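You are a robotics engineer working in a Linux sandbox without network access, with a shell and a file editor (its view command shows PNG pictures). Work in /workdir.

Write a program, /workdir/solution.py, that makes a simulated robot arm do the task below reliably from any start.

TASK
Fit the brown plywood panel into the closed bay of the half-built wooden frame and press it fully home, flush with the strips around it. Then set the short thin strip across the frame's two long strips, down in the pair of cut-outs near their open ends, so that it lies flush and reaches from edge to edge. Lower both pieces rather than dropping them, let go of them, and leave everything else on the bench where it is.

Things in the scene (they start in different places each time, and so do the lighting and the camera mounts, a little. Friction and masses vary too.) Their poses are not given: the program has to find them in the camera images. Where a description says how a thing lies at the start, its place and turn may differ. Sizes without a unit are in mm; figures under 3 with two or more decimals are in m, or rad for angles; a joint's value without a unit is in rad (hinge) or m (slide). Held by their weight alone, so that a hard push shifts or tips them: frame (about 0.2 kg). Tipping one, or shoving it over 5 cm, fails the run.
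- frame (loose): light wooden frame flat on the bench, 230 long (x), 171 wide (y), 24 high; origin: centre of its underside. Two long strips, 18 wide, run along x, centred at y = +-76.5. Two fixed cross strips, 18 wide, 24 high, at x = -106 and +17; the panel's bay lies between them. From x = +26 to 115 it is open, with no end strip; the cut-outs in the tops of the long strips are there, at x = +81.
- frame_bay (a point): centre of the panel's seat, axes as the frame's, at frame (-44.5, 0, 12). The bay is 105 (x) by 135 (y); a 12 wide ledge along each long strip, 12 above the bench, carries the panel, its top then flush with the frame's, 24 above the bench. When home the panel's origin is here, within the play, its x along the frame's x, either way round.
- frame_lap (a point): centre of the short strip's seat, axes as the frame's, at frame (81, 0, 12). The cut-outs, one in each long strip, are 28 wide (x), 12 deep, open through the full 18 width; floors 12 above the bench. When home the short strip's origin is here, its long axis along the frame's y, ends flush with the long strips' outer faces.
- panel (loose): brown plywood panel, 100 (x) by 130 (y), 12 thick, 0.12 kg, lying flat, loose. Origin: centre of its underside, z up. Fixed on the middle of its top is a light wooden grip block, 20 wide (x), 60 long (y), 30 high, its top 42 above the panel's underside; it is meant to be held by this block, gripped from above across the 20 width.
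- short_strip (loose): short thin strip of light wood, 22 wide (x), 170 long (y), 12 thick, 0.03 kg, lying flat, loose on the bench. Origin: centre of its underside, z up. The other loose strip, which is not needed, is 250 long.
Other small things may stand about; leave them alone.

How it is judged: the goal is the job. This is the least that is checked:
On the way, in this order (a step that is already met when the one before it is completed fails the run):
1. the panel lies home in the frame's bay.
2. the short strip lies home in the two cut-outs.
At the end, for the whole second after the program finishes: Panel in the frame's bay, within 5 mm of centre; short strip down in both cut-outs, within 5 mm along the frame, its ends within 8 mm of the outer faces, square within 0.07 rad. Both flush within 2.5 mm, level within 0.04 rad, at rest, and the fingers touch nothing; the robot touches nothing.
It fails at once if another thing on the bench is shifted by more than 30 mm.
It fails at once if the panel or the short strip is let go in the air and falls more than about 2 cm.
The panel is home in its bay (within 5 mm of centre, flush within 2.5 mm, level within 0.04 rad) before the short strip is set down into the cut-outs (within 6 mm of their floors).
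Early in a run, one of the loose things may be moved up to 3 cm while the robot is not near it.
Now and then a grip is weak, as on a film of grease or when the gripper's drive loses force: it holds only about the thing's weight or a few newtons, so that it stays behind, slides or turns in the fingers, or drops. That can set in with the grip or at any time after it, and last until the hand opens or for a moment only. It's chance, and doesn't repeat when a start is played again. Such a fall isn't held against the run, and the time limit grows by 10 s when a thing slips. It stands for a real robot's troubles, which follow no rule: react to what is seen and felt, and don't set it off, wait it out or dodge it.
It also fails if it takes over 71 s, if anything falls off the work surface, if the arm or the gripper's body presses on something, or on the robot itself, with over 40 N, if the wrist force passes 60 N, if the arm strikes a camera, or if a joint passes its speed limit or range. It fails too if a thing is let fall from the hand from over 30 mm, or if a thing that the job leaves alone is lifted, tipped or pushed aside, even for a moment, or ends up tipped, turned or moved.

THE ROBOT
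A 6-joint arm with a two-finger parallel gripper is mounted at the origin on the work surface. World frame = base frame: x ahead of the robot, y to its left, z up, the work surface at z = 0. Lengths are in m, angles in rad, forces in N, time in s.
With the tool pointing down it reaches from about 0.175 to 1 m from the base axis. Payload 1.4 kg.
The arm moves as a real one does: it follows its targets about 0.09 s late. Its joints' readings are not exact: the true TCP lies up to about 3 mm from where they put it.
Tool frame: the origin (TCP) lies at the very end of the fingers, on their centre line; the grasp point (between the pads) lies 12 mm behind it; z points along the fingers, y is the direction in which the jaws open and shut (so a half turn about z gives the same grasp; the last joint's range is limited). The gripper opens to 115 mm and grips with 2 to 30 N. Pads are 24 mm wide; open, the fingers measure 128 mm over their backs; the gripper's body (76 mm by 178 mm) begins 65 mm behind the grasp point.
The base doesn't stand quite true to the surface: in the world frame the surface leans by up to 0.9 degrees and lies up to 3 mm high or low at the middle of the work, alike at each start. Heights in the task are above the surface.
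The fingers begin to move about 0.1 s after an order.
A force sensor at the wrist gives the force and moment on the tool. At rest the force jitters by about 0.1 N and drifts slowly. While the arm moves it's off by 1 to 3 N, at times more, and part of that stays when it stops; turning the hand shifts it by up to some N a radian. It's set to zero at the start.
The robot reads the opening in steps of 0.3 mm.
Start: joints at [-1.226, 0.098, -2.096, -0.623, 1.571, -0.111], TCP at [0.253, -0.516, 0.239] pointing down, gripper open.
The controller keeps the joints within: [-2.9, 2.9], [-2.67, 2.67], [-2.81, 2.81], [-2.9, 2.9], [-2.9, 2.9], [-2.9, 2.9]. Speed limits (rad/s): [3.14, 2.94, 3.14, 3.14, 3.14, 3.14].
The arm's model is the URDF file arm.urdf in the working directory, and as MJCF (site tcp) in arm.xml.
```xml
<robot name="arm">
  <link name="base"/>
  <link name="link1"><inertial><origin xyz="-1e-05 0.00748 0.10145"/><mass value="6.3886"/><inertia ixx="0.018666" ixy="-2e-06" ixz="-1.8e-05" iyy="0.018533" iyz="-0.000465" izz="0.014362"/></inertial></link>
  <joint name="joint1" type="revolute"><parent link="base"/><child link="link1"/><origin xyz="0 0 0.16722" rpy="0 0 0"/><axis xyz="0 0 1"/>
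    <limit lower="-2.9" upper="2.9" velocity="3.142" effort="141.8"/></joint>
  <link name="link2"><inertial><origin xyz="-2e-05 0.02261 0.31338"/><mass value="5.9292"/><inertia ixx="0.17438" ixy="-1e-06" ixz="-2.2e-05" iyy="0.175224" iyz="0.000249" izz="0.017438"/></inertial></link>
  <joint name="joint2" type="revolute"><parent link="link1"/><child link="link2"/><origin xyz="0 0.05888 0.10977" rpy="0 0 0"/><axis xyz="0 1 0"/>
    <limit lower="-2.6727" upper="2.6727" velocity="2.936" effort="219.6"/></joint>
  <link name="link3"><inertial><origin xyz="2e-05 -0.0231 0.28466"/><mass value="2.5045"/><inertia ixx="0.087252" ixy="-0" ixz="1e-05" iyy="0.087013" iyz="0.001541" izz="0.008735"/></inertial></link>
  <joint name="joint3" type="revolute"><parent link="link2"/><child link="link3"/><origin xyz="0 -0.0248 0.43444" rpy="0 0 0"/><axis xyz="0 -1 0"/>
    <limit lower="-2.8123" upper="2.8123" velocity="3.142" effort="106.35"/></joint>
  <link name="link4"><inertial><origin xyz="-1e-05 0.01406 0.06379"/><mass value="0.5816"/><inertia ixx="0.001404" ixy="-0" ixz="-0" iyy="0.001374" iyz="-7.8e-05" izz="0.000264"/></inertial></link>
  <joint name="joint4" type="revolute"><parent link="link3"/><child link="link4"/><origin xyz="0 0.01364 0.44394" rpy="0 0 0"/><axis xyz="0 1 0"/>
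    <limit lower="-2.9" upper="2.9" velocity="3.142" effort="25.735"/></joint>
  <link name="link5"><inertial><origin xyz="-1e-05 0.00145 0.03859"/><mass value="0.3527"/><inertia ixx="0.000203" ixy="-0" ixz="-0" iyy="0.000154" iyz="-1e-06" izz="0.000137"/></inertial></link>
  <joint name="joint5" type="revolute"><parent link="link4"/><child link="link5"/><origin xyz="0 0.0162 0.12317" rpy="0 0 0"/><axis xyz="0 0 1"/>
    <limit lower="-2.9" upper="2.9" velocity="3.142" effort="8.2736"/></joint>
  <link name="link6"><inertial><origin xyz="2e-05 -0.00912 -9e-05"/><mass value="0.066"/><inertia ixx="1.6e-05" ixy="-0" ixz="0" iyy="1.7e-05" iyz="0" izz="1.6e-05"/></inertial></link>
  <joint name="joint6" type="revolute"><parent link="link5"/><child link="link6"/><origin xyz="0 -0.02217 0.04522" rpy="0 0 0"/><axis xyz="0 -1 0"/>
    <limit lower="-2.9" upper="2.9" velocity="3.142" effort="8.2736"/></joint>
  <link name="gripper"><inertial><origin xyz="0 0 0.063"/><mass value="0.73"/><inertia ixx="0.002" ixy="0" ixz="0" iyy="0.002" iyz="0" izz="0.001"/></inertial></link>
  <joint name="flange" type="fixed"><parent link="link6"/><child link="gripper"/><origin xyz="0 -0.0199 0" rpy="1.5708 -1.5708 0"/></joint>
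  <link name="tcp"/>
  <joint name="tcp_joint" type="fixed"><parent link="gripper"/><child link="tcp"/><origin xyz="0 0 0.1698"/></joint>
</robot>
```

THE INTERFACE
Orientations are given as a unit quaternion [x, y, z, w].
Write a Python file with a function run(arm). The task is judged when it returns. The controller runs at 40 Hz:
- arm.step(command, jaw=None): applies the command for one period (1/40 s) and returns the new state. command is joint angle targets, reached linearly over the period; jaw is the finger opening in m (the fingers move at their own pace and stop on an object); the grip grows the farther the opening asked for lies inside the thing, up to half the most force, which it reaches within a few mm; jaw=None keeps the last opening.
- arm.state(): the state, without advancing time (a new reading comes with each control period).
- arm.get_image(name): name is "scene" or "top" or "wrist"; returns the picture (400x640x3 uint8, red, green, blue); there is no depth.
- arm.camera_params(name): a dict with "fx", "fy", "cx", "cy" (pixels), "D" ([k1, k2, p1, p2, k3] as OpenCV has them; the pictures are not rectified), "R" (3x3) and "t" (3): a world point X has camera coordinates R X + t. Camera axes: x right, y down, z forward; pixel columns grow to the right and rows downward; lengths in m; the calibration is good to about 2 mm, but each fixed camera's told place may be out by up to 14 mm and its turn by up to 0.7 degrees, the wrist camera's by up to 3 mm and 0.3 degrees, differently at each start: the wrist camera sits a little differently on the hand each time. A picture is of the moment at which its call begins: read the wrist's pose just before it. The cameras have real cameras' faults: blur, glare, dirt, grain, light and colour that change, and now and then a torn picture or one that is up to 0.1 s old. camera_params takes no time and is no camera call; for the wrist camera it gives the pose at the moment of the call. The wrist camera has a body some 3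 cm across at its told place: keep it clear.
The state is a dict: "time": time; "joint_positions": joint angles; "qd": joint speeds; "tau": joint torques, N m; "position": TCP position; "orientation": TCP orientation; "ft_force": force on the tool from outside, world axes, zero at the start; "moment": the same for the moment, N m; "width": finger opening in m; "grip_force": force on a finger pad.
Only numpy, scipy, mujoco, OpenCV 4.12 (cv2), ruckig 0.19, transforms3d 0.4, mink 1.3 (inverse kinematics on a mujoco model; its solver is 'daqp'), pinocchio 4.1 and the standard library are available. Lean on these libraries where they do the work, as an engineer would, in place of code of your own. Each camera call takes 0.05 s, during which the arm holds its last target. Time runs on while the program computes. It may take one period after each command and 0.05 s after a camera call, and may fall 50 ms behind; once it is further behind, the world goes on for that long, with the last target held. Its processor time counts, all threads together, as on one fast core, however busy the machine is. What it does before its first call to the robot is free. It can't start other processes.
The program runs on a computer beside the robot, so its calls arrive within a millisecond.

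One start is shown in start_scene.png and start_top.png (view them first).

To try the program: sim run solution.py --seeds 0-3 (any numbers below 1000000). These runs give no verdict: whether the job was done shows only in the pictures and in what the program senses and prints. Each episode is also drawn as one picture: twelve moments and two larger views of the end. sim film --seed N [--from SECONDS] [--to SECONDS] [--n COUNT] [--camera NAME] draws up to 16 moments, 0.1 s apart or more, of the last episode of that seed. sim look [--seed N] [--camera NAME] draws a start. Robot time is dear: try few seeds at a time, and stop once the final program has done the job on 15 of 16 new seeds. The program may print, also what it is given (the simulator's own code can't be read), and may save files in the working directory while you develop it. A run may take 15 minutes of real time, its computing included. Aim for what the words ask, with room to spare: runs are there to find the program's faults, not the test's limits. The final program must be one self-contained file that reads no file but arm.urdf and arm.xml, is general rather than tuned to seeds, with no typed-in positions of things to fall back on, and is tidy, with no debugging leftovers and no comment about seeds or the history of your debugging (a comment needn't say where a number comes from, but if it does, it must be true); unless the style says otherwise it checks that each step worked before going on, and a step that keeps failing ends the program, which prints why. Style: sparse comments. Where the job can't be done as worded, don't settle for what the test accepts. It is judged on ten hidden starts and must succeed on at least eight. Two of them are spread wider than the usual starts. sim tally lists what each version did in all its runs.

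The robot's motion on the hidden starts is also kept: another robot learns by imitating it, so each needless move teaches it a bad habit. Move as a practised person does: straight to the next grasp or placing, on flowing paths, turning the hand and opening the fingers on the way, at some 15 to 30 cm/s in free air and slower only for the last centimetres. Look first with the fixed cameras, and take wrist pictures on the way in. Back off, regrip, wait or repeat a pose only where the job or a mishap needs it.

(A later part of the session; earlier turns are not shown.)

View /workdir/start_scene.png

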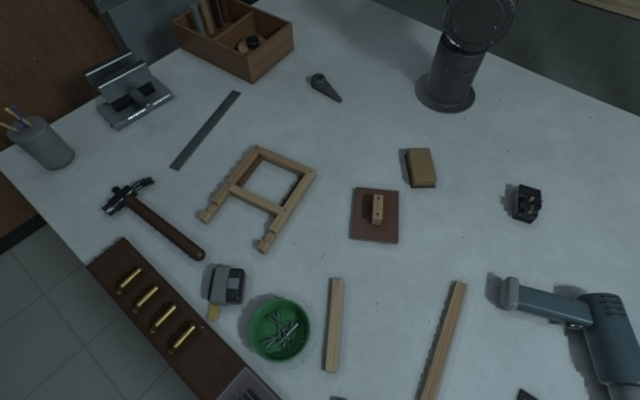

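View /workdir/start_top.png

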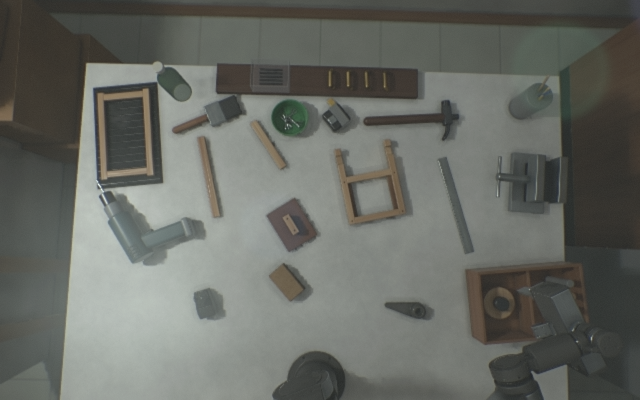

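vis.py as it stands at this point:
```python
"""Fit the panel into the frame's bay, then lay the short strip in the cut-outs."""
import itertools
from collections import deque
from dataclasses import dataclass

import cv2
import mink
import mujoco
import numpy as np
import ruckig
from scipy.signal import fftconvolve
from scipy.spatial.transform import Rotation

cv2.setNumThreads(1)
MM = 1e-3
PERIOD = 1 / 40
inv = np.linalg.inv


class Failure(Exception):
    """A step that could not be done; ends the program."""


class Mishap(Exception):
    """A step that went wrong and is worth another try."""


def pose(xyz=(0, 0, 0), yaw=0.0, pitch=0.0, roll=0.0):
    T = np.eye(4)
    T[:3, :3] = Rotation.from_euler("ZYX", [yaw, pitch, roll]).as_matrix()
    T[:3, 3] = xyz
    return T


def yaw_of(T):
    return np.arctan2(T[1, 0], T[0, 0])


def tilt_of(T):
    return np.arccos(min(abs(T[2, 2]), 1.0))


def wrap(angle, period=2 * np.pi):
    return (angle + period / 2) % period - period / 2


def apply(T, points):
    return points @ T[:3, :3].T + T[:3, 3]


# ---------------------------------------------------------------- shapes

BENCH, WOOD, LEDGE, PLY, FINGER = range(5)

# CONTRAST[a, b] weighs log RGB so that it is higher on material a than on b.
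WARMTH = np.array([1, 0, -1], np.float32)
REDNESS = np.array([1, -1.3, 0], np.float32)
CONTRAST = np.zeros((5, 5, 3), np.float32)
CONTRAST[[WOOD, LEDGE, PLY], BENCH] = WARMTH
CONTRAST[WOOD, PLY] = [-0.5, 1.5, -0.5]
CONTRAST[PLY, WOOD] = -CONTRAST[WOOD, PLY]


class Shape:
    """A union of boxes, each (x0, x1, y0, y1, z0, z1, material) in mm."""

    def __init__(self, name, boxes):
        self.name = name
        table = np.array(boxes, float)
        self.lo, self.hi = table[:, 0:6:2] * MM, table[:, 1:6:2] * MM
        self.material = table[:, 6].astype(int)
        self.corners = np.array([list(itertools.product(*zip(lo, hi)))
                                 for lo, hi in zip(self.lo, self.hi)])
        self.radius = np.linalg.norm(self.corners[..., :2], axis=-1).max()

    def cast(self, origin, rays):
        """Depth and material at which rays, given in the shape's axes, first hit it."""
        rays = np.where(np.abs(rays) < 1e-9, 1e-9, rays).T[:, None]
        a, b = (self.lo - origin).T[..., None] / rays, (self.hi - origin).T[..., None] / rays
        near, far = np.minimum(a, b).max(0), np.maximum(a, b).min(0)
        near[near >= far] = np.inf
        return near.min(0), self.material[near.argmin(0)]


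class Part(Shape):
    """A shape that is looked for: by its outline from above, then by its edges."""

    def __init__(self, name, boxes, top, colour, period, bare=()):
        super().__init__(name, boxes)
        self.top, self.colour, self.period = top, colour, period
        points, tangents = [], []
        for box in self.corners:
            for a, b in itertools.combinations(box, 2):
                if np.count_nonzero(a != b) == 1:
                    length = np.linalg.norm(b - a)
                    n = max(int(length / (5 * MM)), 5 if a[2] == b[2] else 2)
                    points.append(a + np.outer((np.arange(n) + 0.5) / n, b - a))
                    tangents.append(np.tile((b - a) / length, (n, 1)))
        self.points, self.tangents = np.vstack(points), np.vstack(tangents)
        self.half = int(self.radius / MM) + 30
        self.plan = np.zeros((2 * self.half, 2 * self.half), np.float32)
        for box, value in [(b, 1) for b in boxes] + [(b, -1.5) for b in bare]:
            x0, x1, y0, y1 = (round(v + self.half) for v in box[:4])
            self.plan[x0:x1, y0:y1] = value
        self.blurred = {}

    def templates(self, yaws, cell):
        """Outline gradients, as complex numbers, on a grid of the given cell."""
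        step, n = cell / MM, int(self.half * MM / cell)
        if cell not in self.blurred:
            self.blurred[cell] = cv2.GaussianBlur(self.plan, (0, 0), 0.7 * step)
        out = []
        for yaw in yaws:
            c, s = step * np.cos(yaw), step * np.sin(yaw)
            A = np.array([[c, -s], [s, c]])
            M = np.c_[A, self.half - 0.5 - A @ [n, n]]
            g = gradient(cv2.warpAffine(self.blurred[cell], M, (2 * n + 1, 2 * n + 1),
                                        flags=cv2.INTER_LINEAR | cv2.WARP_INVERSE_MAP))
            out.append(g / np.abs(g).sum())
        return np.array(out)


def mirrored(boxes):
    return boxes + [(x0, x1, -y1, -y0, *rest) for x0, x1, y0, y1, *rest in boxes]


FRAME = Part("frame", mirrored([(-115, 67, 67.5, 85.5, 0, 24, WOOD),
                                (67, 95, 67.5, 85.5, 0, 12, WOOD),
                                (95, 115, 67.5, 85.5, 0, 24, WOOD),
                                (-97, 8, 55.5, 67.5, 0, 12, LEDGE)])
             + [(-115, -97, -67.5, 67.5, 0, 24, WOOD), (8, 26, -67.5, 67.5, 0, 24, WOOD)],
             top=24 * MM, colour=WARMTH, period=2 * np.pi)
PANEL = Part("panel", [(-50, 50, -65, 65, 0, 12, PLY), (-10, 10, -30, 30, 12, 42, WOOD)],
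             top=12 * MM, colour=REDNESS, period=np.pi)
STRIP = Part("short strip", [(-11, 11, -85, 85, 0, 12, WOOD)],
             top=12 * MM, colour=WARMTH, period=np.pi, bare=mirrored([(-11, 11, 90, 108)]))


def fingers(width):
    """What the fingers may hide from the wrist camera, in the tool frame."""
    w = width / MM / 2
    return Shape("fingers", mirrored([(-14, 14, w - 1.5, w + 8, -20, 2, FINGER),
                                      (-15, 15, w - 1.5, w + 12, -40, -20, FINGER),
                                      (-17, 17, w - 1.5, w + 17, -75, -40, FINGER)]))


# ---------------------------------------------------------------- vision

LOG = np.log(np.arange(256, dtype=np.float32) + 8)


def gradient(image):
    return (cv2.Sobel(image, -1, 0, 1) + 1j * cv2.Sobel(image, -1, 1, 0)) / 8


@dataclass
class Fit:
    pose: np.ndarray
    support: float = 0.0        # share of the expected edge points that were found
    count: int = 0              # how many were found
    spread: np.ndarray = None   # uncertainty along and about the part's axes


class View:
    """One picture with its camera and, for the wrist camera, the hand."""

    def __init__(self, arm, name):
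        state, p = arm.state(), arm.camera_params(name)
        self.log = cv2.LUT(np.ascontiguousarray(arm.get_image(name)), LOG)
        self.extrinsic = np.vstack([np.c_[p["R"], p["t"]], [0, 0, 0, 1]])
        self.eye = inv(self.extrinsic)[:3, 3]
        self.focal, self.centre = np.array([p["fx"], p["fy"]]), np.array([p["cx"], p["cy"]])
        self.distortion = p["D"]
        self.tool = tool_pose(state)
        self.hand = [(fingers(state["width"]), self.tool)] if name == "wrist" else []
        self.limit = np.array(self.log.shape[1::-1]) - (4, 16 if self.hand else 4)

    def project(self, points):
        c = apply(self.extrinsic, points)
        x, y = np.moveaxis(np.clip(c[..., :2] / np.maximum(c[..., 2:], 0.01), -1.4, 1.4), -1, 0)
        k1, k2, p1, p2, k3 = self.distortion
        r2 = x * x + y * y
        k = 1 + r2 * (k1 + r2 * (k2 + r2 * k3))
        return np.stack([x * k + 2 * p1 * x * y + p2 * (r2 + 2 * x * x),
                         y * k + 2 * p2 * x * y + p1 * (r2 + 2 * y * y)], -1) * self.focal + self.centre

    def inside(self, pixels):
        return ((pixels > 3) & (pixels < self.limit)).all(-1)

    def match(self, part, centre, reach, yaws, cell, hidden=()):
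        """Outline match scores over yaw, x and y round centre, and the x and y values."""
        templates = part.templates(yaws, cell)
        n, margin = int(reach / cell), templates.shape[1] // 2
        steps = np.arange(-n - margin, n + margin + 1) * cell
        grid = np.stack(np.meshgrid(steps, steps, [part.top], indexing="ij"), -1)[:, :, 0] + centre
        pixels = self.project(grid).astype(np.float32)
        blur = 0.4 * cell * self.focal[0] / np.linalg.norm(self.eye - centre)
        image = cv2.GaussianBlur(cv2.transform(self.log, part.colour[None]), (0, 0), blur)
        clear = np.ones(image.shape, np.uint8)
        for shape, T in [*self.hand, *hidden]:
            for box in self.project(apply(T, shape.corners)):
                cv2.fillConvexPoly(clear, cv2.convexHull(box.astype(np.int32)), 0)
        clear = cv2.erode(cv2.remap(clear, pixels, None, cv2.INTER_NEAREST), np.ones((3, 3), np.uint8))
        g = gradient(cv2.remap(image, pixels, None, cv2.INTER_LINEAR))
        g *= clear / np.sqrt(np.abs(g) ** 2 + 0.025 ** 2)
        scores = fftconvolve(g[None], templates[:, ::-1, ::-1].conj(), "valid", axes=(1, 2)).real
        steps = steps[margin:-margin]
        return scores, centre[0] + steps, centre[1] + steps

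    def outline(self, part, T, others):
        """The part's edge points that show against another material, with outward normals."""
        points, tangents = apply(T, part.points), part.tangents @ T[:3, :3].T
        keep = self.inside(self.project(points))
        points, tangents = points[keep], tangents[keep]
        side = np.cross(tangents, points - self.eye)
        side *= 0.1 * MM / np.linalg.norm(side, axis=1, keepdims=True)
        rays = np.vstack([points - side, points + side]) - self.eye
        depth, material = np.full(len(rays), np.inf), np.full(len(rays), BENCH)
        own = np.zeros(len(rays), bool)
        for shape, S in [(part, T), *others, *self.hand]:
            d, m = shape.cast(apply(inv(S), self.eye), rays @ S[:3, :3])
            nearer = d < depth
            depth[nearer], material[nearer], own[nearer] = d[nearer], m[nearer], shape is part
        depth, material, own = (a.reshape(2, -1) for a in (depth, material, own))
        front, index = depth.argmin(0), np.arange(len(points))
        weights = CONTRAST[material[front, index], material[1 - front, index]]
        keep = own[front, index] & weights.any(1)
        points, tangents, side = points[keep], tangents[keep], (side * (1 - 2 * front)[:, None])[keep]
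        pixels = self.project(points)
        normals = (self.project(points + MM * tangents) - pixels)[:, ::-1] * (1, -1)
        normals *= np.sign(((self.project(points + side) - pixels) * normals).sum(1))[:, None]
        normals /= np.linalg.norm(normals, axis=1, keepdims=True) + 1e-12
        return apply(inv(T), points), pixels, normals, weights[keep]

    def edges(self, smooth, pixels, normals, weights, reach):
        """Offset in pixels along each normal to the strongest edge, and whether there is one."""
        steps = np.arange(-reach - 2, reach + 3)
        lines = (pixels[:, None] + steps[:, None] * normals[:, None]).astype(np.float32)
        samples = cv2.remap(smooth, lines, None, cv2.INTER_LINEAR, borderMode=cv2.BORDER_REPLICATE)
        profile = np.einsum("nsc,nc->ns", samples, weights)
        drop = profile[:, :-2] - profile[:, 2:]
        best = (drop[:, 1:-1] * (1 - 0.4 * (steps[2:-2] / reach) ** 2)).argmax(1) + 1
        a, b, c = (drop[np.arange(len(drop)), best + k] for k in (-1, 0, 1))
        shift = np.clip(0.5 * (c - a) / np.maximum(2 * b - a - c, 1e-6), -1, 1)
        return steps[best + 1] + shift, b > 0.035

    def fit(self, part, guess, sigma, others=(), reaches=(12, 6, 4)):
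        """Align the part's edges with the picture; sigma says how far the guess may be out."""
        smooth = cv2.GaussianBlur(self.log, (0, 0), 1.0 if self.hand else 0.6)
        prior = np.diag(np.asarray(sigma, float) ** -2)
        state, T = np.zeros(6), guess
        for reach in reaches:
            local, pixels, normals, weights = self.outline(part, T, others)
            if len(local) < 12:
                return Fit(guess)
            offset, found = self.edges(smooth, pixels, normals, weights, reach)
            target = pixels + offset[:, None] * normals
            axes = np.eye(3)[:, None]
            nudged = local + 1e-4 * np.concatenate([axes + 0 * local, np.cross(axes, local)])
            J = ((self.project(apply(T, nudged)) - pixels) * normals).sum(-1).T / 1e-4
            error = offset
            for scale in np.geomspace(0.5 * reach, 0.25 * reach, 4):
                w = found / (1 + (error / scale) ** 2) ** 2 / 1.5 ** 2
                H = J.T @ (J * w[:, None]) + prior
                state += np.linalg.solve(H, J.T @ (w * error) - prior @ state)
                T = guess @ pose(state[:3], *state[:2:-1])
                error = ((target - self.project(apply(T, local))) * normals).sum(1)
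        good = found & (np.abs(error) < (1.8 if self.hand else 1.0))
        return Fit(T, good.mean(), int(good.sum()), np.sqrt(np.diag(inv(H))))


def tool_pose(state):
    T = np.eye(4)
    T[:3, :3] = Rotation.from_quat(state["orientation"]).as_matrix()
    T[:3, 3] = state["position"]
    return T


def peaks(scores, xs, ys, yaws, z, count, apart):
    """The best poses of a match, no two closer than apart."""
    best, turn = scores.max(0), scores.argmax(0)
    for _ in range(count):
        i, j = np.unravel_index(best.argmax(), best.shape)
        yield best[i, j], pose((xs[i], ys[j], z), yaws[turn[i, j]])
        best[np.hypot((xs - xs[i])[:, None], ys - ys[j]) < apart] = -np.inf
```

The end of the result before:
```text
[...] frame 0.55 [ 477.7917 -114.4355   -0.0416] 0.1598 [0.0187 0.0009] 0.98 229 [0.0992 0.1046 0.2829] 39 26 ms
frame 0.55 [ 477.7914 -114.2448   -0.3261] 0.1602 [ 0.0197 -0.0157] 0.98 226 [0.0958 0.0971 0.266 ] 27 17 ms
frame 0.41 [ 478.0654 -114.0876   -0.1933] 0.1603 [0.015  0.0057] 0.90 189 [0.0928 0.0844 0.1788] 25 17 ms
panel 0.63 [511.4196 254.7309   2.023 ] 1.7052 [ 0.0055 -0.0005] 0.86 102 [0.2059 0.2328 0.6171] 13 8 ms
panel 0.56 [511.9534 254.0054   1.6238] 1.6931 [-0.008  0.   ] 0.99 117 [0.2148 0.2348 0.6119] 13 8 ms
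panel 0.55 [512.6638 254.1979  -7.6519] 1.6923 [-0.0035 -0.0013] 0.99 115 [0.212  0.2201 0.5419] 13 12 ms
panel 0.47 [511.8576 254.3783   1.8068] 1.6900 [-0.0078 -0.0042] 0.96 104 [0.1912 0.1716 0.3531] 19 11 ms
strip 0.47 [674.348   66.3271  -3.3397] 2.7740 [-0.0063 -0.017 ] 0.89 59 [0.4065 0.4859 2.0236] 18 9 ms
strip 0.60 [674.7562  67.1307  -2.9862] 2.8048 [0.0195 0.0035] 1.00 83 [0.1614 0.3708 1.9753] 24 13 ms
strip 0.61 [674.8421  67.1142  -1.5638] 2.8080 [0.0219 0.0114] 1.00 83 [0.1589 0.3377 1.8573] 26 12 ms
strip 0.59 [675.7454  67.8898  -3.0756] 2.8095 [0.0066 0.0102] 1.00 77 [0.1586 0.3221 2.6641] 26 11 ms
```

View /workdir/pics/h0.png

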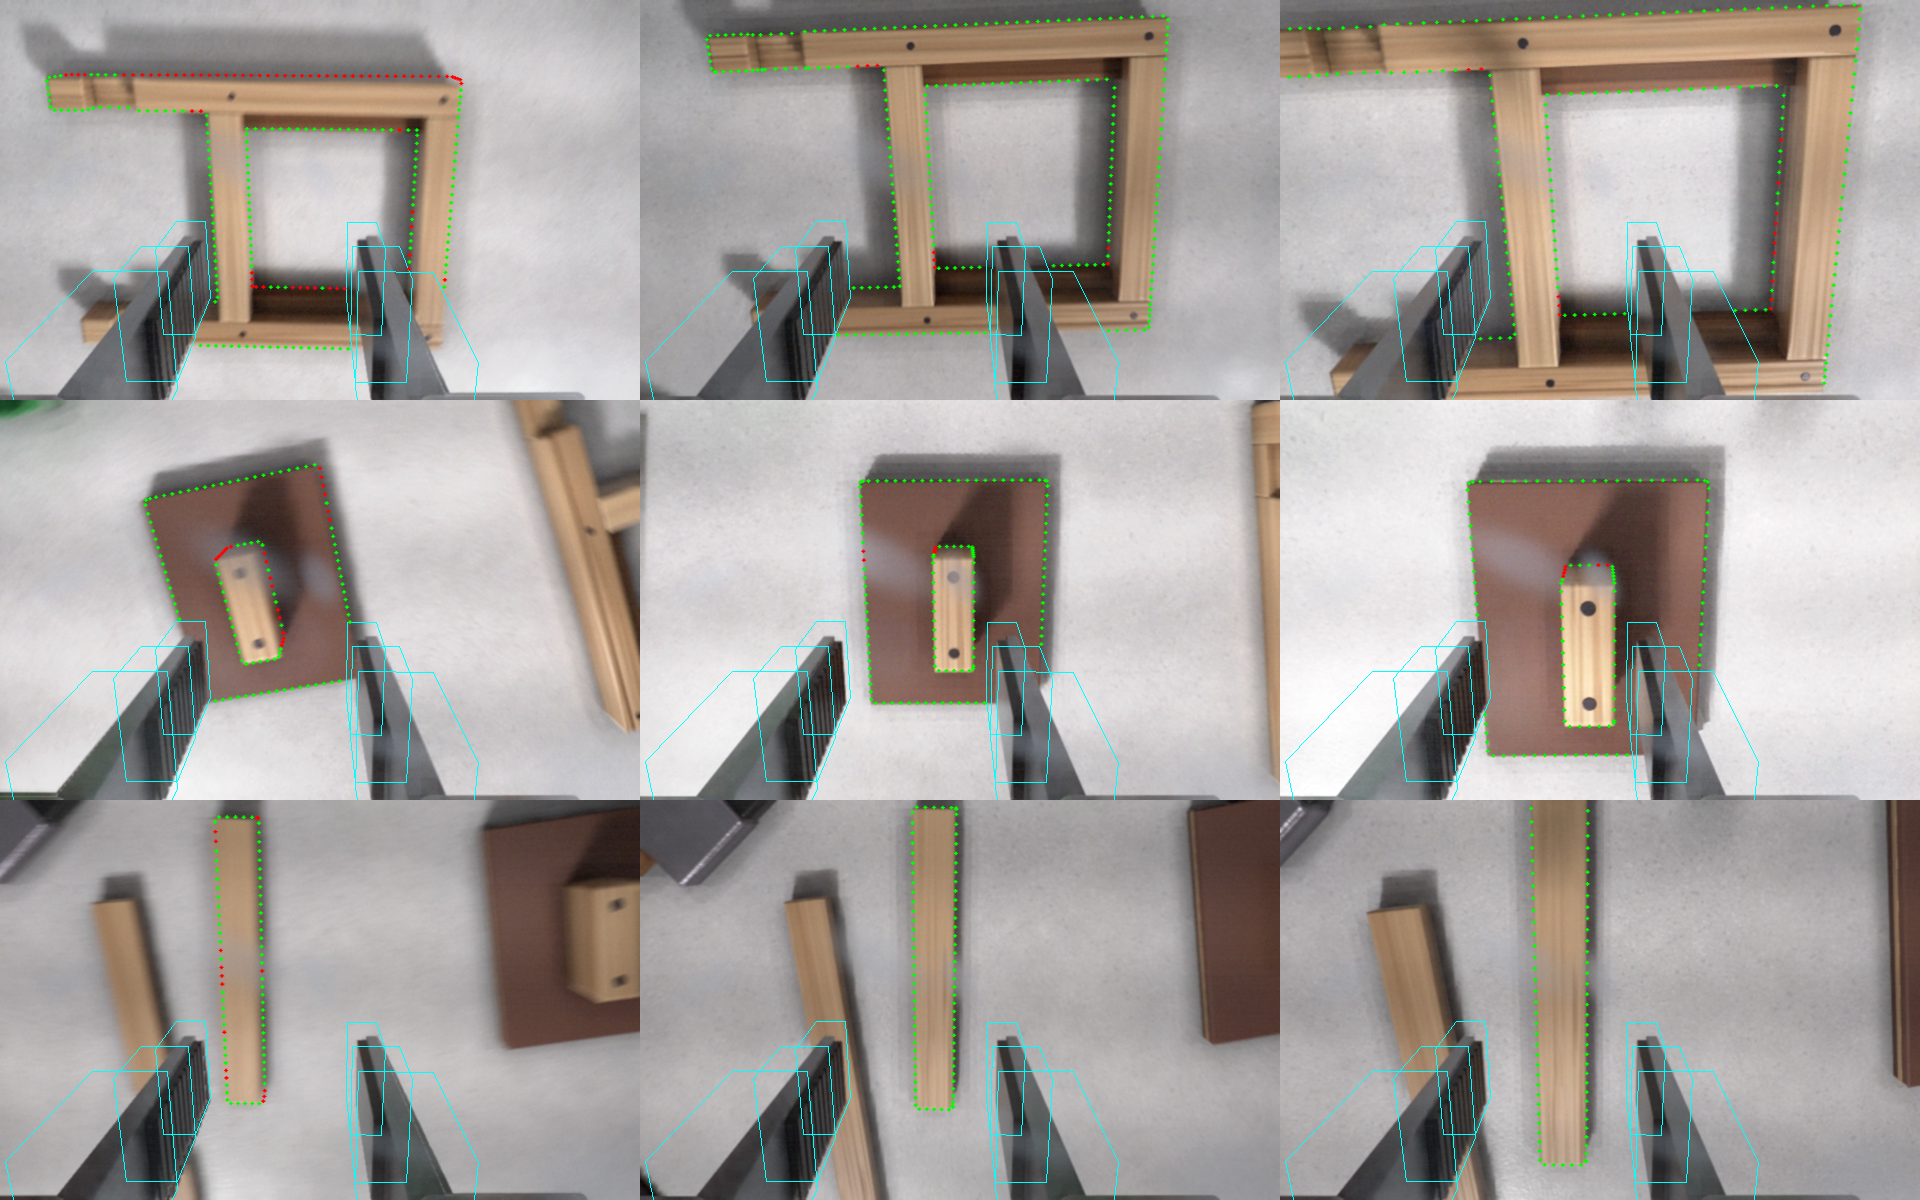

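```bash
cd /workdir; python - <<'E'
s=open('vis.py').read()
s=s.replace('''[(-14, 14, w - 1.5, w + 8, -20, 2, FINGER),
                                      (-15, 15, w - 1.5, w + 12, -40, -20, FINGER),
                                      (-17, 17, w - 1.5, w + 17, -75, -40, FINGER)]''','''[(-12, 12, w - 1.5, w + 6.5, -20, 1, FINGER),
                                      (-13, 13, w - 1.5, w + 8, -45, -20, FINGER),
                                      (-14, 14, w - 1.5, w + 11, -75, -45, FINGER)]''')
s=s.replace('''        return near.min(0), self.material[near.argmin(0)]
''','''        return near.min(0), self.material[near.argmin(0)]

    def contains(self, points):
        return ((points[:, None] > self.lo) & (points[:, None] < self.hi)).all(-1).any()
''')
s+='''

# How far a pose may be out, along and about the part's own axes.
LYING = (0.02, 0.02, 0.003, 0.008, 0.008, 0.2)
FALLEN = (0.02, 0.02, 0.015, 0.1, 0.1, 0.2)
GRIPPED = (0.003, 0.004, 0.004, 0.05, 0.008, 0.02)
ROUGH = (0.02, 0.02, 0.002, 0.002, 0.002, 0.2)


def survey(views, part, centre, reach, others=()):
    """Where the fixed cameras see the part; None if they do not."""
    cell = 6 * MM
    yaws = np.linspace(0, part.period, 24 if part is PANEL else 36 if part is STRIP else 48, False)
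    candidates = []
    for view in views:
        match = view.match(part, centre, reach, yaws, cell, others)
        for score, T in peaks(*match, yaws, 0, 3, 0.04):
            fit = view.fit(part, T, ROUGH, others, (4, 3))
            candidates.append((score * fit.support, view, fit.pose))
    best, choice = 0.0, None
    for score, view, T in candidates:
        twins = [(s, S) for s, v, S in candidates if v is not view
                 and np.linalg.norm(S[:2, 3] - T[:2, 3]) < 0.045
                 and abs(wrap(yaw_of(S) - yaw_of(T), part.period)) < 0.15]
        s, S = max(twins, key=lambda twin: twin[0], default=(0.0, T))
        if score + s > best:
            turn = wrap(yaw_of(S) - yaw_of(T), part.period)
            best, choice = score + s, pose((S[:3, 3] + T[:3, 3]) / 2 * (1, 1, 0), yaw_of(T) + turn / 2)
    return choice if best > 0.4 else None


def search(view, part, guess, others=(), fallen=False):
    """Best fit of the part near a rough guess in a wrist picture."""
    if fallen:
        yaws, reach, heights = np.linspace(0, part.period, 36, False), 0.09, (0, 12 * MM, 24 * MM)
    else:
        yaws, reach, heights = yaw_of(guess) + np.radians(np.arange(-24, 25, 4)), 0.055, (0,)
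    fits = []
    for z in heights:
        scores, xs, ys = view.match(part, np.r_[guess[:2, 3], z], reach, yaws, 3 * MM, others)
        scores -= 0.1 * (np.hypot((xs - guess[0, 3])[:, None], ys - guess[1, 3]) / reach) ** 2
        for _, T in peaks(scores, xs, ys, yaws, z, 2 if fallen else 1, 0.015):
            fits.append(view.fit(part, T, FALLEN if fallen else LYING, others,
                                 (16, 10, 6, 4) if fallen else (12, 6, 4)))
    return max(fits, key=lambda fit: fit.count * fit.support)


def trusted(fit, support=0.6):
    return fit.support > support and fit.count >= 25


# ---------------------------------------------------------------- motion

FAST, APPROACH, GENTLE = 0.28, 0.07, 0.025
METRIC = np.array([1, 1, 1, 0.17, 0.17, 0.17])
DOWN = pose(roll=np.pi)
FLAT, HEIGHT = np.array([1, 1, 0, 1, 1, 1]), np.array([0, 0, 1, 0, 0, 0])


class Hand:
    """Moves the tool by overlapping jerk-limited strokes in x, y, z, yaw, pitch and roll."""

    def __init__(self, arm):
        self.model = mink.Configuration(mujoco.MjModel.from_xml_path("arm.xml"))
        self.task = mink.FrameTask("tcp", "site", position_cost=1.0, orientation_cost=0.3)
        self.planner = ruckig.Ruckig(1)
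        self.arm, self.state = arm, arm.state()
        q = np.array(self.state["joint_positions"])
        self.model.update(q)
        self.goal = self.coordinates(self.tool)
        self.goal[3] = q[0] - q[5] + wrap(self.goal[3] - q[0] + q[5])
        self.command, self.velocity = self.goal.copy(), np.zeros(6)
        self.strokes, self.clock = [], 0.0
        self.jaw, self.held_width = None, None
        self.forces = deque([0.0], maxlen=6)

    @property
    def tool(self):
        return tool_pose(self.state)

    @property
    def end(self):
        return max((start + path.duration for start, path, *_ in self.strokes), default=self.clock)

    @staticmethod
    def coordinates(T):
        return np.r_[T[:3, 3], Rotation.from_matrix((T @ DOWN)[:3, :3]).as_euler("ZYX")]

    def nearest(self, tools):
        """Of equivalent tool poses, the coordinates of the one that needs the least turning."""
        options = []
        for T in tools:
            c = self.coordinates(T)
            bearing = np.arctan2(c[1], c[0]) - 0.1
            c[3] = bearing + wrap(c[3] - bearing)
            options.append((abs(c[3] - bearing) > 2.55, abs(c[3] - self.goal[3]), c))
        return min(options, key=lambda option: option[:2])[2]

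    def stroke(self, direction, delay, **motion):
        request, path = ruckig.InputParameter(1), ruckig.Trajectory(1)
        request.max_acceleration, request.max_jerk = [0.7], [2.5]
        for key, value in motion.items():
            setattr(request, key, value)
        self.planner.calculate(request, path)
        length = path.at_time(path.duration)[0][0]
        self.strokes.append((self.clock + delay, path, direction, length))
        self.goal = self.goal + direction * length

    def aim(self, goal, speed=FAST, axes=1, delay=0.0):
        """Add a stroke, on top of those under way, so that the given axes end at goal."""
        delta = (goal - self.goal) * axes
        length = max(np.linalg.norm(delta[:3]), np.linalg.norm((delta * METRIC)[3:]))
        if length > 1e-5:
            self.stroke(delta / length, delay, target_position=[length], max_velocity=[speed])

    def rise(self, z):
        self.aim(max(z, self.goal[2]), axes=HEIGHT)

    def halt(self):
        self.strokes, self.goal = [], self.command.copy()

    def brake(self):
        self.halt()
        speed = np.linalg.norm(self.velocity * METRIC)
        if speed > 0.03:
            self.stroke(self.velocity / speed, 0.0, current_velocity=[speed], max_velocity=[speed],
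                        control_interface=ruckig.ControlInterface.Velocity)

    def tick(self):
        self.clock += PERIOD
        self.strokes = [s for s in self.strokes if s[0] + s[1].duration > self.clock]
        command = self.goal.copy()
        for start, path, direction, length in self.strokes:
            command -= direction * (length - path.at_time(max(self.clock - start, 0))[0][0])
        self.command, self.velocity = command, (command - self.command) / PERIOD
        self.task.set_target(mink.SE3.from_matrix(pose(command[:3], *command[3:]) @ DOWN))
        for _ in range(2):
            step = mink.solve_ik(self.model, [self.task], 1.0, "daqp", damping=1e-8)
            self.model.integrate_inplace(step, 1.0)
        self.state = self.arm.step(self.model.q, self.jaw)
        self.forces.append(self.state["ft_force"][2])
        if self.held_width and self.state["width"] < self.held_width - 4 * MM:
            self.held_width = None
            self.brake()
            raise Mishap("it slipped out of the fingers")

    def run(self, lead=0.0):
        """Carry on until lead seconds before the last stroke ends."""
        until = self.end - lead
        while self.clock < until:
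            self.tick()

    def wait(self, seconds):
        for _ in range(round(seconds / PERIOD)):
            self.tick()

    def feel(self, force, linger=0.0):
        """Finish the strokes unless the tool is pushed up with force first; True if it was."""
        rest, until = np.median(self.forces), self.end + linger
        while self.clock < until:
            self.tick()
            if self.forces[-1] - rest > force:
                self.halt()
                return True
        return False

    def ease(self, lift=0.0):
        """Take the pressure off by aiming at the height the tool really has."""
        self.aim(self.state["position"][2] + lift, APPROACH, HEIGHT)


# ---------------------------------------------------------------- the job

LOOK_HEIGHT = 0.115     # of the fingertips, for the first wrist picture
READY_HEIGHT = 0.055    # of the fingertips above a piece's underside, for the second
CARRY_HEIGHT = 0.075    # of a carried piece's underside
RIM_CLEARANCE = 0.024   # of a piece above its seat, for the last picture
PRESS_FORCE = 6.0
ATTEMPTS = 5
HALF_TURNS = (np.eye(4), pose(yaw=np.pi))


@dataclass
class Piece:
    part: Part
    seat: np.ndarray      # home pose in the frame
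    width: float          # across the grip
    opening: float
    grip_height: float    # of the fingertips above the underside
    tolerance: tuple      # of the home pose, along the frame's x and y
    holds: tuple = (0,)   # places along its length where it may be gripped


PIECES = (Piece(PANEL, pose((-44.5 * MM, 0, 12 * MM)), 20 * MM, 50 * MM, 20 * MM, (4.5 * MM, 4.5 * MM)),
          Piece(STRIP, pose((81 * MM, 0, 12 * MM)), 22 * MM, 42 * MM, 3 * MM, (4.5 * MM, 5 * MM),
                tuple(MM * y for y in (0, 15, -15, 30, -30, 45, -45))))


class Job:
    def __init__(self, arm):
        self.arm, self.hand = arm, Hand(arm)
        self.park = self.hand.goal.copy()
        self.where = {}     # world pose of each part as last seen
        self.held = None    # pose of the held piece in the tool frame

    def others(self, part):
        return [(other, T) for other, T in self.where.items() if other is not part]

    def look_round(self, parts):
        """Find the parts anywhere in the working area with the fixed cameras."""
        views = [View(self.arm, name) for name in ("top", "scene")]
        for part in parts:
            self.where.pop(part, None)
        for part in parts:
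            T = survey(views, part, np.array([0.52, 0, 0]), (0.36, 0.52), self.others(part))
            if T is None:
                raise Failure(f"the fixed cameras do not show the {part.name}")
            self.where[part] = T

    def look_again(self, part):
        """Follow a part that may have been nudged since the fixed cameras last saw it."""
        views = [View(self.arm, name) for name in ("top", "scene")]
        T = survey(views, part, self.where[part][:3, 3], 0.06, self.others(part))
        if T is not None:
            self.where[part] = T

    def grasp_for(self, piece):
        """Tool coordinates for gripping the piece with the fingers clear of the other parts."""
        T = self.where[piece.part]
        if tilt_of(T) < 0.04:
            T = pose(T[:3, 3], yaw_of(T))
        tips = np.array(list(itertools.product(np.linspace(-12, 12, 4) * MM,
                                               np.linspace(-1, 1, 9) * (piece.opening / 2 + 7 * MM), [-3 * MM])))
        grips = [pose((0, y, piece.grip_height), np.pi / 2) @ DOWN for y in piece.holds]
        grip = min(grips, key=lambda g: any(shape.contains(apply(inv(S) @ T @ g, tips))
                                            for shape, S in self.others(piece.part)))
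        return self.hand.nearest([T @ grip @ turn for turn in HALF_TURNS])

    def seat_for(self, piece):
        """Tool coordinates that put the held piece in its seat."""
        frame, held = self.where[FRAME], self.held
        seat = pose(apply(frame, piece.seat[:3, 3]), yaw_of(frame))
        if tilt_of(held) < 0.03:
            held = DOWN @ pose((DOWN @ held)[:3, 3], yaw_of(DOWN @ held))
        return self.hand.nearest([seat @ turn @ inv(held) for turn in HALF_TURNS])

    def travel(self, goal, z, lead):
        """Go over goal at height z, first climbing out if the hand is low."""
        hand = self.hand
        if z > hand.goal[2] + 0.02:
            hand.rise(z)
            hand.aim(goal, axes=FLAT, delay=0.35)
        else:
            hand.aim(goal * FLAT + z * HEIGHT)
        hand.run(lead)

    def home_in(self, observe, target, clearance, tolerance):
        """Come down to clearance above a target that wrist pictures keep correcting."""
        hand, seen = self.hand, False
        for _ in range(5):
            if not observe(seen):
                seen = False
                hand.run()
                hand.wait(0.1)
                continue
            goal = target()
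            ready = goal + clearance * HEIGHT
            shift = (ready - hand.goal) * METRIC
            if seen and np.abs(shift * FLAT).max() < tolerance and abs(shift[2]) < 0.008:
                return goal
            seen = True
            hand.aim(ready, 0.15)
            hand.run(0.05)
        raise Mishap("the wrist camera gives no steady view")

    def pick(self, piece, fallen):
        hand, part = self.hand, piece.part

        def observe(close):
            view, others = View(self.arm, "wrist"), self.others(part)
            if close:
                fit = view.fit(part, self.where[part], FALLEN if fallen else LYING, others, (20, 10, 6, 4))
            else:
                fit = search(view, part, self.where[part], others, fallen)
            if trusted(fit):
                self.where[part] = fit.pose
            return trusted(fit)

        hand.jaw = piece.opening
        self.travel(self.grasp_for(piece), LOOK_HEIGHT + 0.025 * fallen, -0.1 if fallen else 0.3)
        goal = self.home_in(observe, lambda: self.grasp_for(piece), READY_HEIGHT - piece.grip_height, 6 * MM)
        hand.aim(goal, APPROACH)
        if hand.feel(PRESS_FORCE):
            hand.ease(1 * MM)
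            if hand.state["position"][2] > goal[2] + 6 * MM:
                raise Mishap("the fingers came down on something")
        self.close(piece)

    def close(self, piece):
        hand = self.hand
        hand.jaw = piece.width - 10 * MM
        hand.wait(0.25)
        for _ in range(10):
            if hand.state["grip_force"] > 10:
                break
            hand.tick()
        if abs(hand.state["width"] - piece.width) > 3.5 * MM:
            raise Mishap("the fingers did not close on it")
        hand.held_width = hand.state["width"]
        held = DOWN @ inv(hand.tool) @ self.where[piece.part]
        self.held = DOWN @ pose(held[:3, 3] * (1, 0, 1), np.copysign(np.pi / 2, yaw_of(held)))

    def observe_held(self, piece, close):
        """Measure the frame and the held piece in one wrist picture."""
        view, part = View(self.arm, "wrist"), piece.part
        guess = view.tool @ self.held
        others = [(part, guess)] + [o for o in self.others(FRAME) if o[0] is PANEL and part is STRIP]
        if close:
            frame = view.fit(FRAME, self.where[FRAME], LYING, others, (16, 8, 4))
        else:
            frame = search(view, FRAME, self.where[FRAME], others)
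        if trusted(frame, 0.5):
            self.where[FRAME] = frame.pose
        fit = view.fit(part, guess, GRIPPED, self.others(part))
        if not trusted(fit, 0.75):
            guesses = [view.tool @ pose((0, 0, slide), pitch=turn) @ self.held
                       for slide in (0, 10 * MM) for turn in (0, -0.15, 0.15, -0.35, 0.35)]
            fit = max((view.fit(part, g, np.multiply(GRIPPED, (1, 1, 3, 3, 1, 1)), self.others(part), (20, 10, 6, 4))
                       for g in guesses), key=lambda f: f.count * f.support)
        if trusted(fit):
            self.held = inv(view.tool) @ fit.pose
        return trusted(frame, 0.5) and trusted(fit)

    def place(self, piece):
        hand = self.hand
        self.travel(self.seat_for(piece), CARRY_HEIGHT + self.held[2, 3], 0.3)
        for _ in range(3):
            goal = self.home_in(lambda close: self.observe_held(piece, close),
                                lambda: self.seat_for(piece), RIM_CLEARANCE, 4 * MM)
            hand.aim(goal, APPROACH, FLAT)
            hand.aim(goal[2] - 8 * MM, GENTLE, HEIGHT)
            hand.feel(PRESS_FORCE, linger=0.15)
            hand.ease()
            if hand.state["position"][2] < goal[2] + 5 * MM:
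                break
            self.observe_held(piece, True)
            if self.is_home(piece, hand.tool @ self.held):
                break
            print(f"the {piece.part.name} caught on the rim")
            hand.rise(goal[2] + RIM_CLEARANCE)
            hand.run()
        self.release(piece)

    def release(self, piece):
        self.where[piece.part] = self.hand.tool @ self.held
        self.hand.jaw, self.hand.held_width, self.held = piece.opening, None, None
        self.hand.wait(0.125)

    def is_home(self, piece, T):
        error = inv(self.where[FRAME] @ piece.seat) @ T
        return ((np.abs(error[:3, 3]) < (*piece.tolerance, 4.5 * MM)).all()
                and abs(wrap(yaw_of(error), np.pi)) < 0.06 and tilt_of(T) < 0.05)

    def inspect(self, piece):
        """Whether a wrist picture shows the piece lying home."""
        for _ in range(2):
            view = View(self.arm, "wrist")
            frame = view.fit(FRAME, self.where[FRAME], LYING, self.others(FRAME))
            if trusted(frame, 0.5):
                self.where[FRAME] = frame.pose
            fit = view.fit(piece.part, self.where[piece.part], FALLEN, self.others(piece.part))
            if trusted(fit, 0.5):
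                self.where[piece.part] = fit.pose
                if self.is_home(piece, fit.pose):
                    return True
            self.hand.rise(LOOK_HEIGHT)
            self.hand.run(-0.1)
        return False

    def fit_piece(self, piece, next_part):
        hand, part = self.hand, piece.part
        for attempt in range(ATTEMPTS):
            try:
                self.pick(piece, fallen=attempt > 0)
                self.place(piece)
                if next_part:
                    self.look_again(next_part)
                else:
                    hand.wait(0.075)
                    hand.rise(LOOK_HEIGHT)
                    hand.run()
                if self.inspect(piece):
                    return
                print(f"the {part.name} is not home")
            except Mishap as mishap:
                print(f"{part.name}: {mishap}")
                if self.held is not None:
                    self.release(piece)
        raise Failure(f"the {part.name} is not home after {ATTEMPTS} tries")


def run(arm):
    job = Job(arm)
    try:
        job.look_round((FRAME, PANEL, STRIP))
        job.fit_piece(PIECES[0], next_part=STRIP)
        job.fit_piece(PIECES[1], next_part=None)
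        print("the panel and the short strip are home")
    except Failure as failure:
        print(f"stopped: {failure}")
'''
s=s.replace('''        n, margin = int(reach / cell), templates.shape[1] // 2
        steps = np.arange(-n - margin, n + margin + 1) * cell
        grid = np.stack(np.meshgrid(steps, steps, [part.top], indexing="ij"), -1)[:, :, 0] + centre
''','''        margin = templates.shape[1] // 2
        xs, ys = (c + cell * np.arange(-n, n + 1)
                  for c, n in zip(centre, np.broadcast_to(reach, 2) // cell + margin))
        grid = np.stack(np.broadcast_arrays(xs[:, None], ys, centre[2] + part.top), -1)
''').replace('''        steps = steps[margin:-margin]
        return scores, centre[0] + steps, centre[1] + steps
''','''        return scores, xs[margin:-margin], ys[margin:-margin]
''')
open('solution.py','w').write(s)
E
cat > t2.py <<'E'
import solution as S
from solution import *
import pickle,glob,time,sys
np.set_printoptions(precision=3,suppress=True,linewidth=170)
class Fake:
    def __init__(s,d): s.d=d
    def state(s): return s.d['state']
    def camera_params(s,n): return s.d[n][0]
    def get_image(s,n): return s.d[n][1][0]
src=open('solution.py').read().replace("    return choice if best > 0.4","    print(' ',part.name,'%.2f'%best,[[round(float(s),2) for s,v,_ in candidates if v is w] for w in views])\n    return choice if best > 0.4")
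exec(src,S.__dict__)
for f in sorted(glob.glob('data/g_*')):
    j=S.Job(Fake(pickle.load(open(f,'rb')))); t=time.time(); j.look_round((S.FRAME,S.PANEL,S.STRIP))
    print('%.2f'%(time.time()-t),[np.r_[T[:2,3],yaw_of(T)] for T in j.where.values()])
E
OMP_NUM_THREADS=1 OPENBLAS_NUM_THREADS=1 python t2.py
```

```text
  frame 1.26 [[0.75, 0.33, 0.16], [0.52, 0.35, 0.14]]
  panel 1.82 [[0.93, 0.1, 0.21], [0.89, 0.18, 0.1]]
  short strip 1.12 [[0.5, 0.55, 0.48], [0.61, 0.49, 0.48]]
0.85 [array([ 0.45 , -0.23 ,  0.041]), array([0.604, 0.059, 1.783]), array([0.378, 0.201, 2.6  ])]
  frame 1.47 [[0.88, 0.43, 0.09], [0.59, 0.31, 0.11]]
  panel 1.22 [[0.61, 0.21, 0.22], [0.61, 0.1, 0.21]]
  short strip 1.26 [[0.63, 0.51, 0.51], [0.63, 0.51, 0.51]]
0.77 [array([ 0.531, -0.175,  0.255]), array([0.708, 0.096, 0.349]), array([0.501, 0.209, 2.199])]
  frame 1.29 [[0.8, 0.35, 0.1], [0.49, 0.36, 0.15]]
  panel 1.65 [[0.87, 0.07, 0.15], [0.78, 0.17, 0.09]]
  short strip 1.36 [[0.69, 0.55, 0.53], [0.67, 0.45, 0.47]]
0.73 [array([ 0.454, -0.145, -0.232]), array([0.612, 0.114, 0.757]), array([0.369, 0.245, 0.71 ])]
  frame 1.52 [[0.84, 0.4, 0.17], [0.68, 0.35, 0.11]]
  panel 1.39 [[0.5, 0.15, 0.08], [0.89, 0.16, 0.05]]
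  short strip 1.33 [[0.68, 0.54, 0.52], [0.65, 0.52, 0.46]]
0.75 [array([ 0.576, -0.08 , -0.274]), array([0.552, 0.175, 2.001]), array([0.412, 0.068, 0.088])]
  frame 1.47 [[0.76, 0.38, 0.08], [0.71, 0.39, 0.16]]
  panel 1.39 [[0.54, 0.19, 0.18], [0.86, 0.17, 0.23]]
  short strip 1.33 [[0.66, 0.53, 0.5], [0.67, 0.52, 0.51]]
0.70 [array([ 0.537, -0.164, -0.233]), array([0.647, 0.253, 1.674]), array([0.44 , 0.108, 2.898])]
  frame 1.58 [[0.84, 0.39, 0.12], [0.75, 0.36, 0.15]]
  panel 1.52 [[0.64, 0.06, 0.14], [0.88, 0.12, 0.25]]
  short strip 1.19 [[0.66, 0.42, 0.43], [0.52, 0.48, 0.3]]
0.70 [array([ 0.588, -0.24 , -0.117]), array([0.433, 0.248, 0.331]), array([0.666, 0.177, 1.222])]
  frame 1.45 [[0.77, 0.35, 0.08], [0.68, 0.35, 0.15]]
  panel 1.75 [[0.88, 0.23, 0.27], [0.86, 0.17, 0.15]]
  short strip 1.09 [[0.7, 0.56, 0.52], [0.38, 0.36, 0.18]]
0.77 [array([ 0.532, -0.198, -0.061]), array([0.61 , 0.071, 1.315]), array([0.65 , 0.252, 1.127])]
  frame 1.53 [[0.79, 0.4, 0.15], [0.75, 0.39, 0.07]]
  panel 1.77 [[0.87, 0.09, 0.13], [0.9, 0.13, 0.11]]
  short strip 1.32 [[0.67, 0.54, 0.52], [0.65, 0.51, 0.52]]
0.69 [array([ 0.566, -0.103, -0.151]), array([0.596, 0.091, 2.031]), array([0.438, 0.068, 2.646])]
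  frame 1.49 [[0.78, 0.34, 0.14], [0.71, 0.37, 0.15]]
  panel 1.48 [[0.81, 0.15, 0.08], [0.67, 0.13, 0.07]]
  short strip 1.07 [[0.65, 0.51, 0.51], [0.43, 0.53, 0.52]]
0.71 [array([ 0.555, -0.214,  0.005]), array([0.477, 0.255, 1.427]), array([0.658, 0.219, 1.042])]
  frame 1.40 [[0.76, 0.34, 0.13], [0.64, 0.34, 0.11]]
  panel 1.38 [[0.76, 0.07, 0.25], [0.62, 0.13, 0.16]]
  short strip 1.11 [[0.64, 0.51, 0.49], [0.46, 0.23, 0.34]]
0.72 [array([ 0.484, -0.106,  0.155]), array([0.529, 0.245, 1.68 ]), array([0.678, 0.076, 2.801])]
  frame 1.47 [[0.76, 0.36, 0.08], [0.71, 0.37, 0.15]]
  panel 1.70 [[0.81, 0.16, 0.19], [0.9, 0.19, 0.1]]
  short strip 1.32 [[0.67, 0.53, 0.41], [0.65, 0.48, 0.48]]
0.75 [array([ 0.51 , -0.19 , -0.199]), array([0.579, 0.281, 0.751]), array([0.488, 0.066, 1.851])]
  frame 1.41 [[0.81, 0.37, 0.17], [0.6, 0.23, 0.12]]
  panel 1.48 [[0.65, 0.17, 0.19], [0.83, 0.11, 0.12]]
  short strip 1.12 [[0.6, 0.46, 0.35], [0.52, 0.41, 0.48]]
0.72 [array([ 0.462, -0.213, -0.256]), array([0.337, 0.245, 0.633]), array([0.56 , 0.059, 1.983])]
```

```bash
cd /workdir; python - <<'E'
s=open('solution.py').read()
s=s.replace('''def survey(views''','''def strip_likeness(view, T):
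    """Near 1 for pale wood that stops at both of the short strip's ends, else near 0."""
    def colour(xs, ys):
        points = np.array(list(itertools.product(xs, ys, [6]))) * MM
        pixels = view.project(apply(T, points)).astype(np.float32)
        return np.median(cv2.remap(view.log, pixels[None], None, cv2.INTER_LINEAR)[0], axis=0)

    across, along = (-5, 0, 5), range(-70, 71, 10)
    wood = colour(across, along)
    bench = max((colour([x], along) for x in (-24, 24)), key=sum)
    warmth = max((wood - bench) @ WARMTH, 0.05)
    steps = [(colour(across, end * np.array([68, 72, 76])) - colour(across, end * np.array([94, 97, 100]))) @ WARMTH
             for end in (-1, 1)]
    return np.clip(min(steps) / warmth, 0.1, 1) * np.interp((wood - bench)[0], (-0.7, -0.35), (0.1, 1))


def survey(views''')
s=s.replace('''            candidates.append((score * fit.support, view, fit.pose))
''','''            score *= strip_likeness(view, fit.pose) if part is STRIP else fit.support
            candidates.append((score, view, fit.pose))
''').replace("peaks(*match, yaws, 0, 3, 0.04)","peaks(*match, yaws, 0, 6 if part is STRIP else 2, 0.04)")
open('solution.py','w').write(s)
E
OMP_NUM_THREADS=1 OPENBLAS_NUM_THREADS=1 python t2.py | grep -v -e frame -e panel
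```

```text
  short strip 1.16 [[0.53, 0.03, 0.01, 0.03, 0.01, 0.19], [0.63, 0.02, 0.01, 0.1, 0.05, 0.02]]
0.80 [array([ 0.45 , -0.23 ,  0.041]), array([0.604, 0.059, 1.783]), array([0.378, 0.201, 2.6  ])]
  short strip 1.11 [[0.53, 0.06, 0.05, 0.02, 0.02, 0.05], [0.58, 0.01, 0.06, 0.06, 0.01, 0.05]]
0.70 [array([ 0.531, -0.175,  0.255]), array([0.708, 0.096, 0.349]), array([0.501, 0.209, 2.199])]
  short strip 1.31 [[0.66, 0.06, 0.02, 0.02, 0.08, 0.05], [0.64, 0.02, 0.06, 0.01, 0.05, 0.01]]
0.70 [array([ 0.454, -0.145, -0.232]), array([0.612, 0.114, 0.757]), array([0.369, 0.245, 0.71 ])]
  short strip 1.28 [[0.68, 0.02, 0.06, 0.01, 0.05, 0.05], [0.6, 0.06, 0.01, 0.05, 0.01, 0.0]]
0.68 [array([ 0.576, -0.08 , -0.274]), array([0.552, 0.175, 2.001]), array([0.412, 0.068, 0.088])]
  short strip 1.30 [[0.63, 0.02, 0.01, 0.02, 0.54, 0.05], [0.67, 0.06, 0.06, 0.01, 0.01, 0.0]]
0.68 [array([ 0.537, -0.164, -0.233]), array([0.647, 0.253, 1.674]), array([0.44 , 0.108, 2.898])]
  short strip 1.33 [[0.67, 0.06, 0.01, 0.01, 0.05, 0.15], [0.65, 0.01, 0.06, 0.11, 0.01, 0.0]]
0.74 [array([ 0.588, -0.24 , -0.117]), array([0.433, 0.248, 0.331]), array([0.666, 0.177, 1.222])]
  short strip 1.23 [[0.68, 0.04, 0.06, 0.05, 0.03, 0.05], [0.55, 0.06, 0.05, 0.02, 0.01, 0.04]]
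0.71 [array([ 0.532, -0.198, -0.061]), array([0.61 , 0.071, 1.315]), array([0.65 , 0.252, 1.127])]
  short strip 1.32 [[0.65, 0.01, 0.06, 0.02, 0.06, 0.05], [0.67, 0.06, 0.06, 0.01, 0.01, 0.04]]
0.63 [array([ 0.566, -0.103, -0.151]), array([0.596, 0.091, 2.031]), array([0.438, 0.068, 2.646])]
  short strip 1.41 [[0.69, 0.03, 0.06, 0.09, 0.06, 0.03], [0.72, 0.06, 0.06, 0.01, 0.01, 0.01]]
0.64 [array([ 0.555, -0.214,  0.005]), array([0.477, 0.255, 1.427]), array([0.658, 0.219, 1.042])]
  short strip 1.23 [[0.55, 0.02, 0.05, 0.05, 0.02, 0.05], [0.68, 0.06, 0.06, 0.01, 0.01, 0.04]]
0.63 [array([ 0.484, -0.106,  0.155]), array([0.529, 0.245, 1.68 ]), array([0.678, 0.076, 2.801])]
  short strip 1.25 [[0.63, 0.02, 0.06, 0.01, 0.05, 0.04], [0.62, 0.07, 0.01, 0.01, 0.13, 0.0]]
0.72 [array([ 0.51 , -0.19 , -0.199]), array([0.579, 0.281, 0.751]), array([0.488, 0.066, 1.851])]
  short strip 1.11 [[0.43, 0.08, 0.2, 0.21, 0.01, 0.02], [0.67, 0.06, 0.06, 0.01, 0.01, 0.0]]
0.74 [array([ 0.462, -0.213, -0.256]), array([0.337, 0.245, 0.633]), array([0.56 , 0.059, 1.983])]
```

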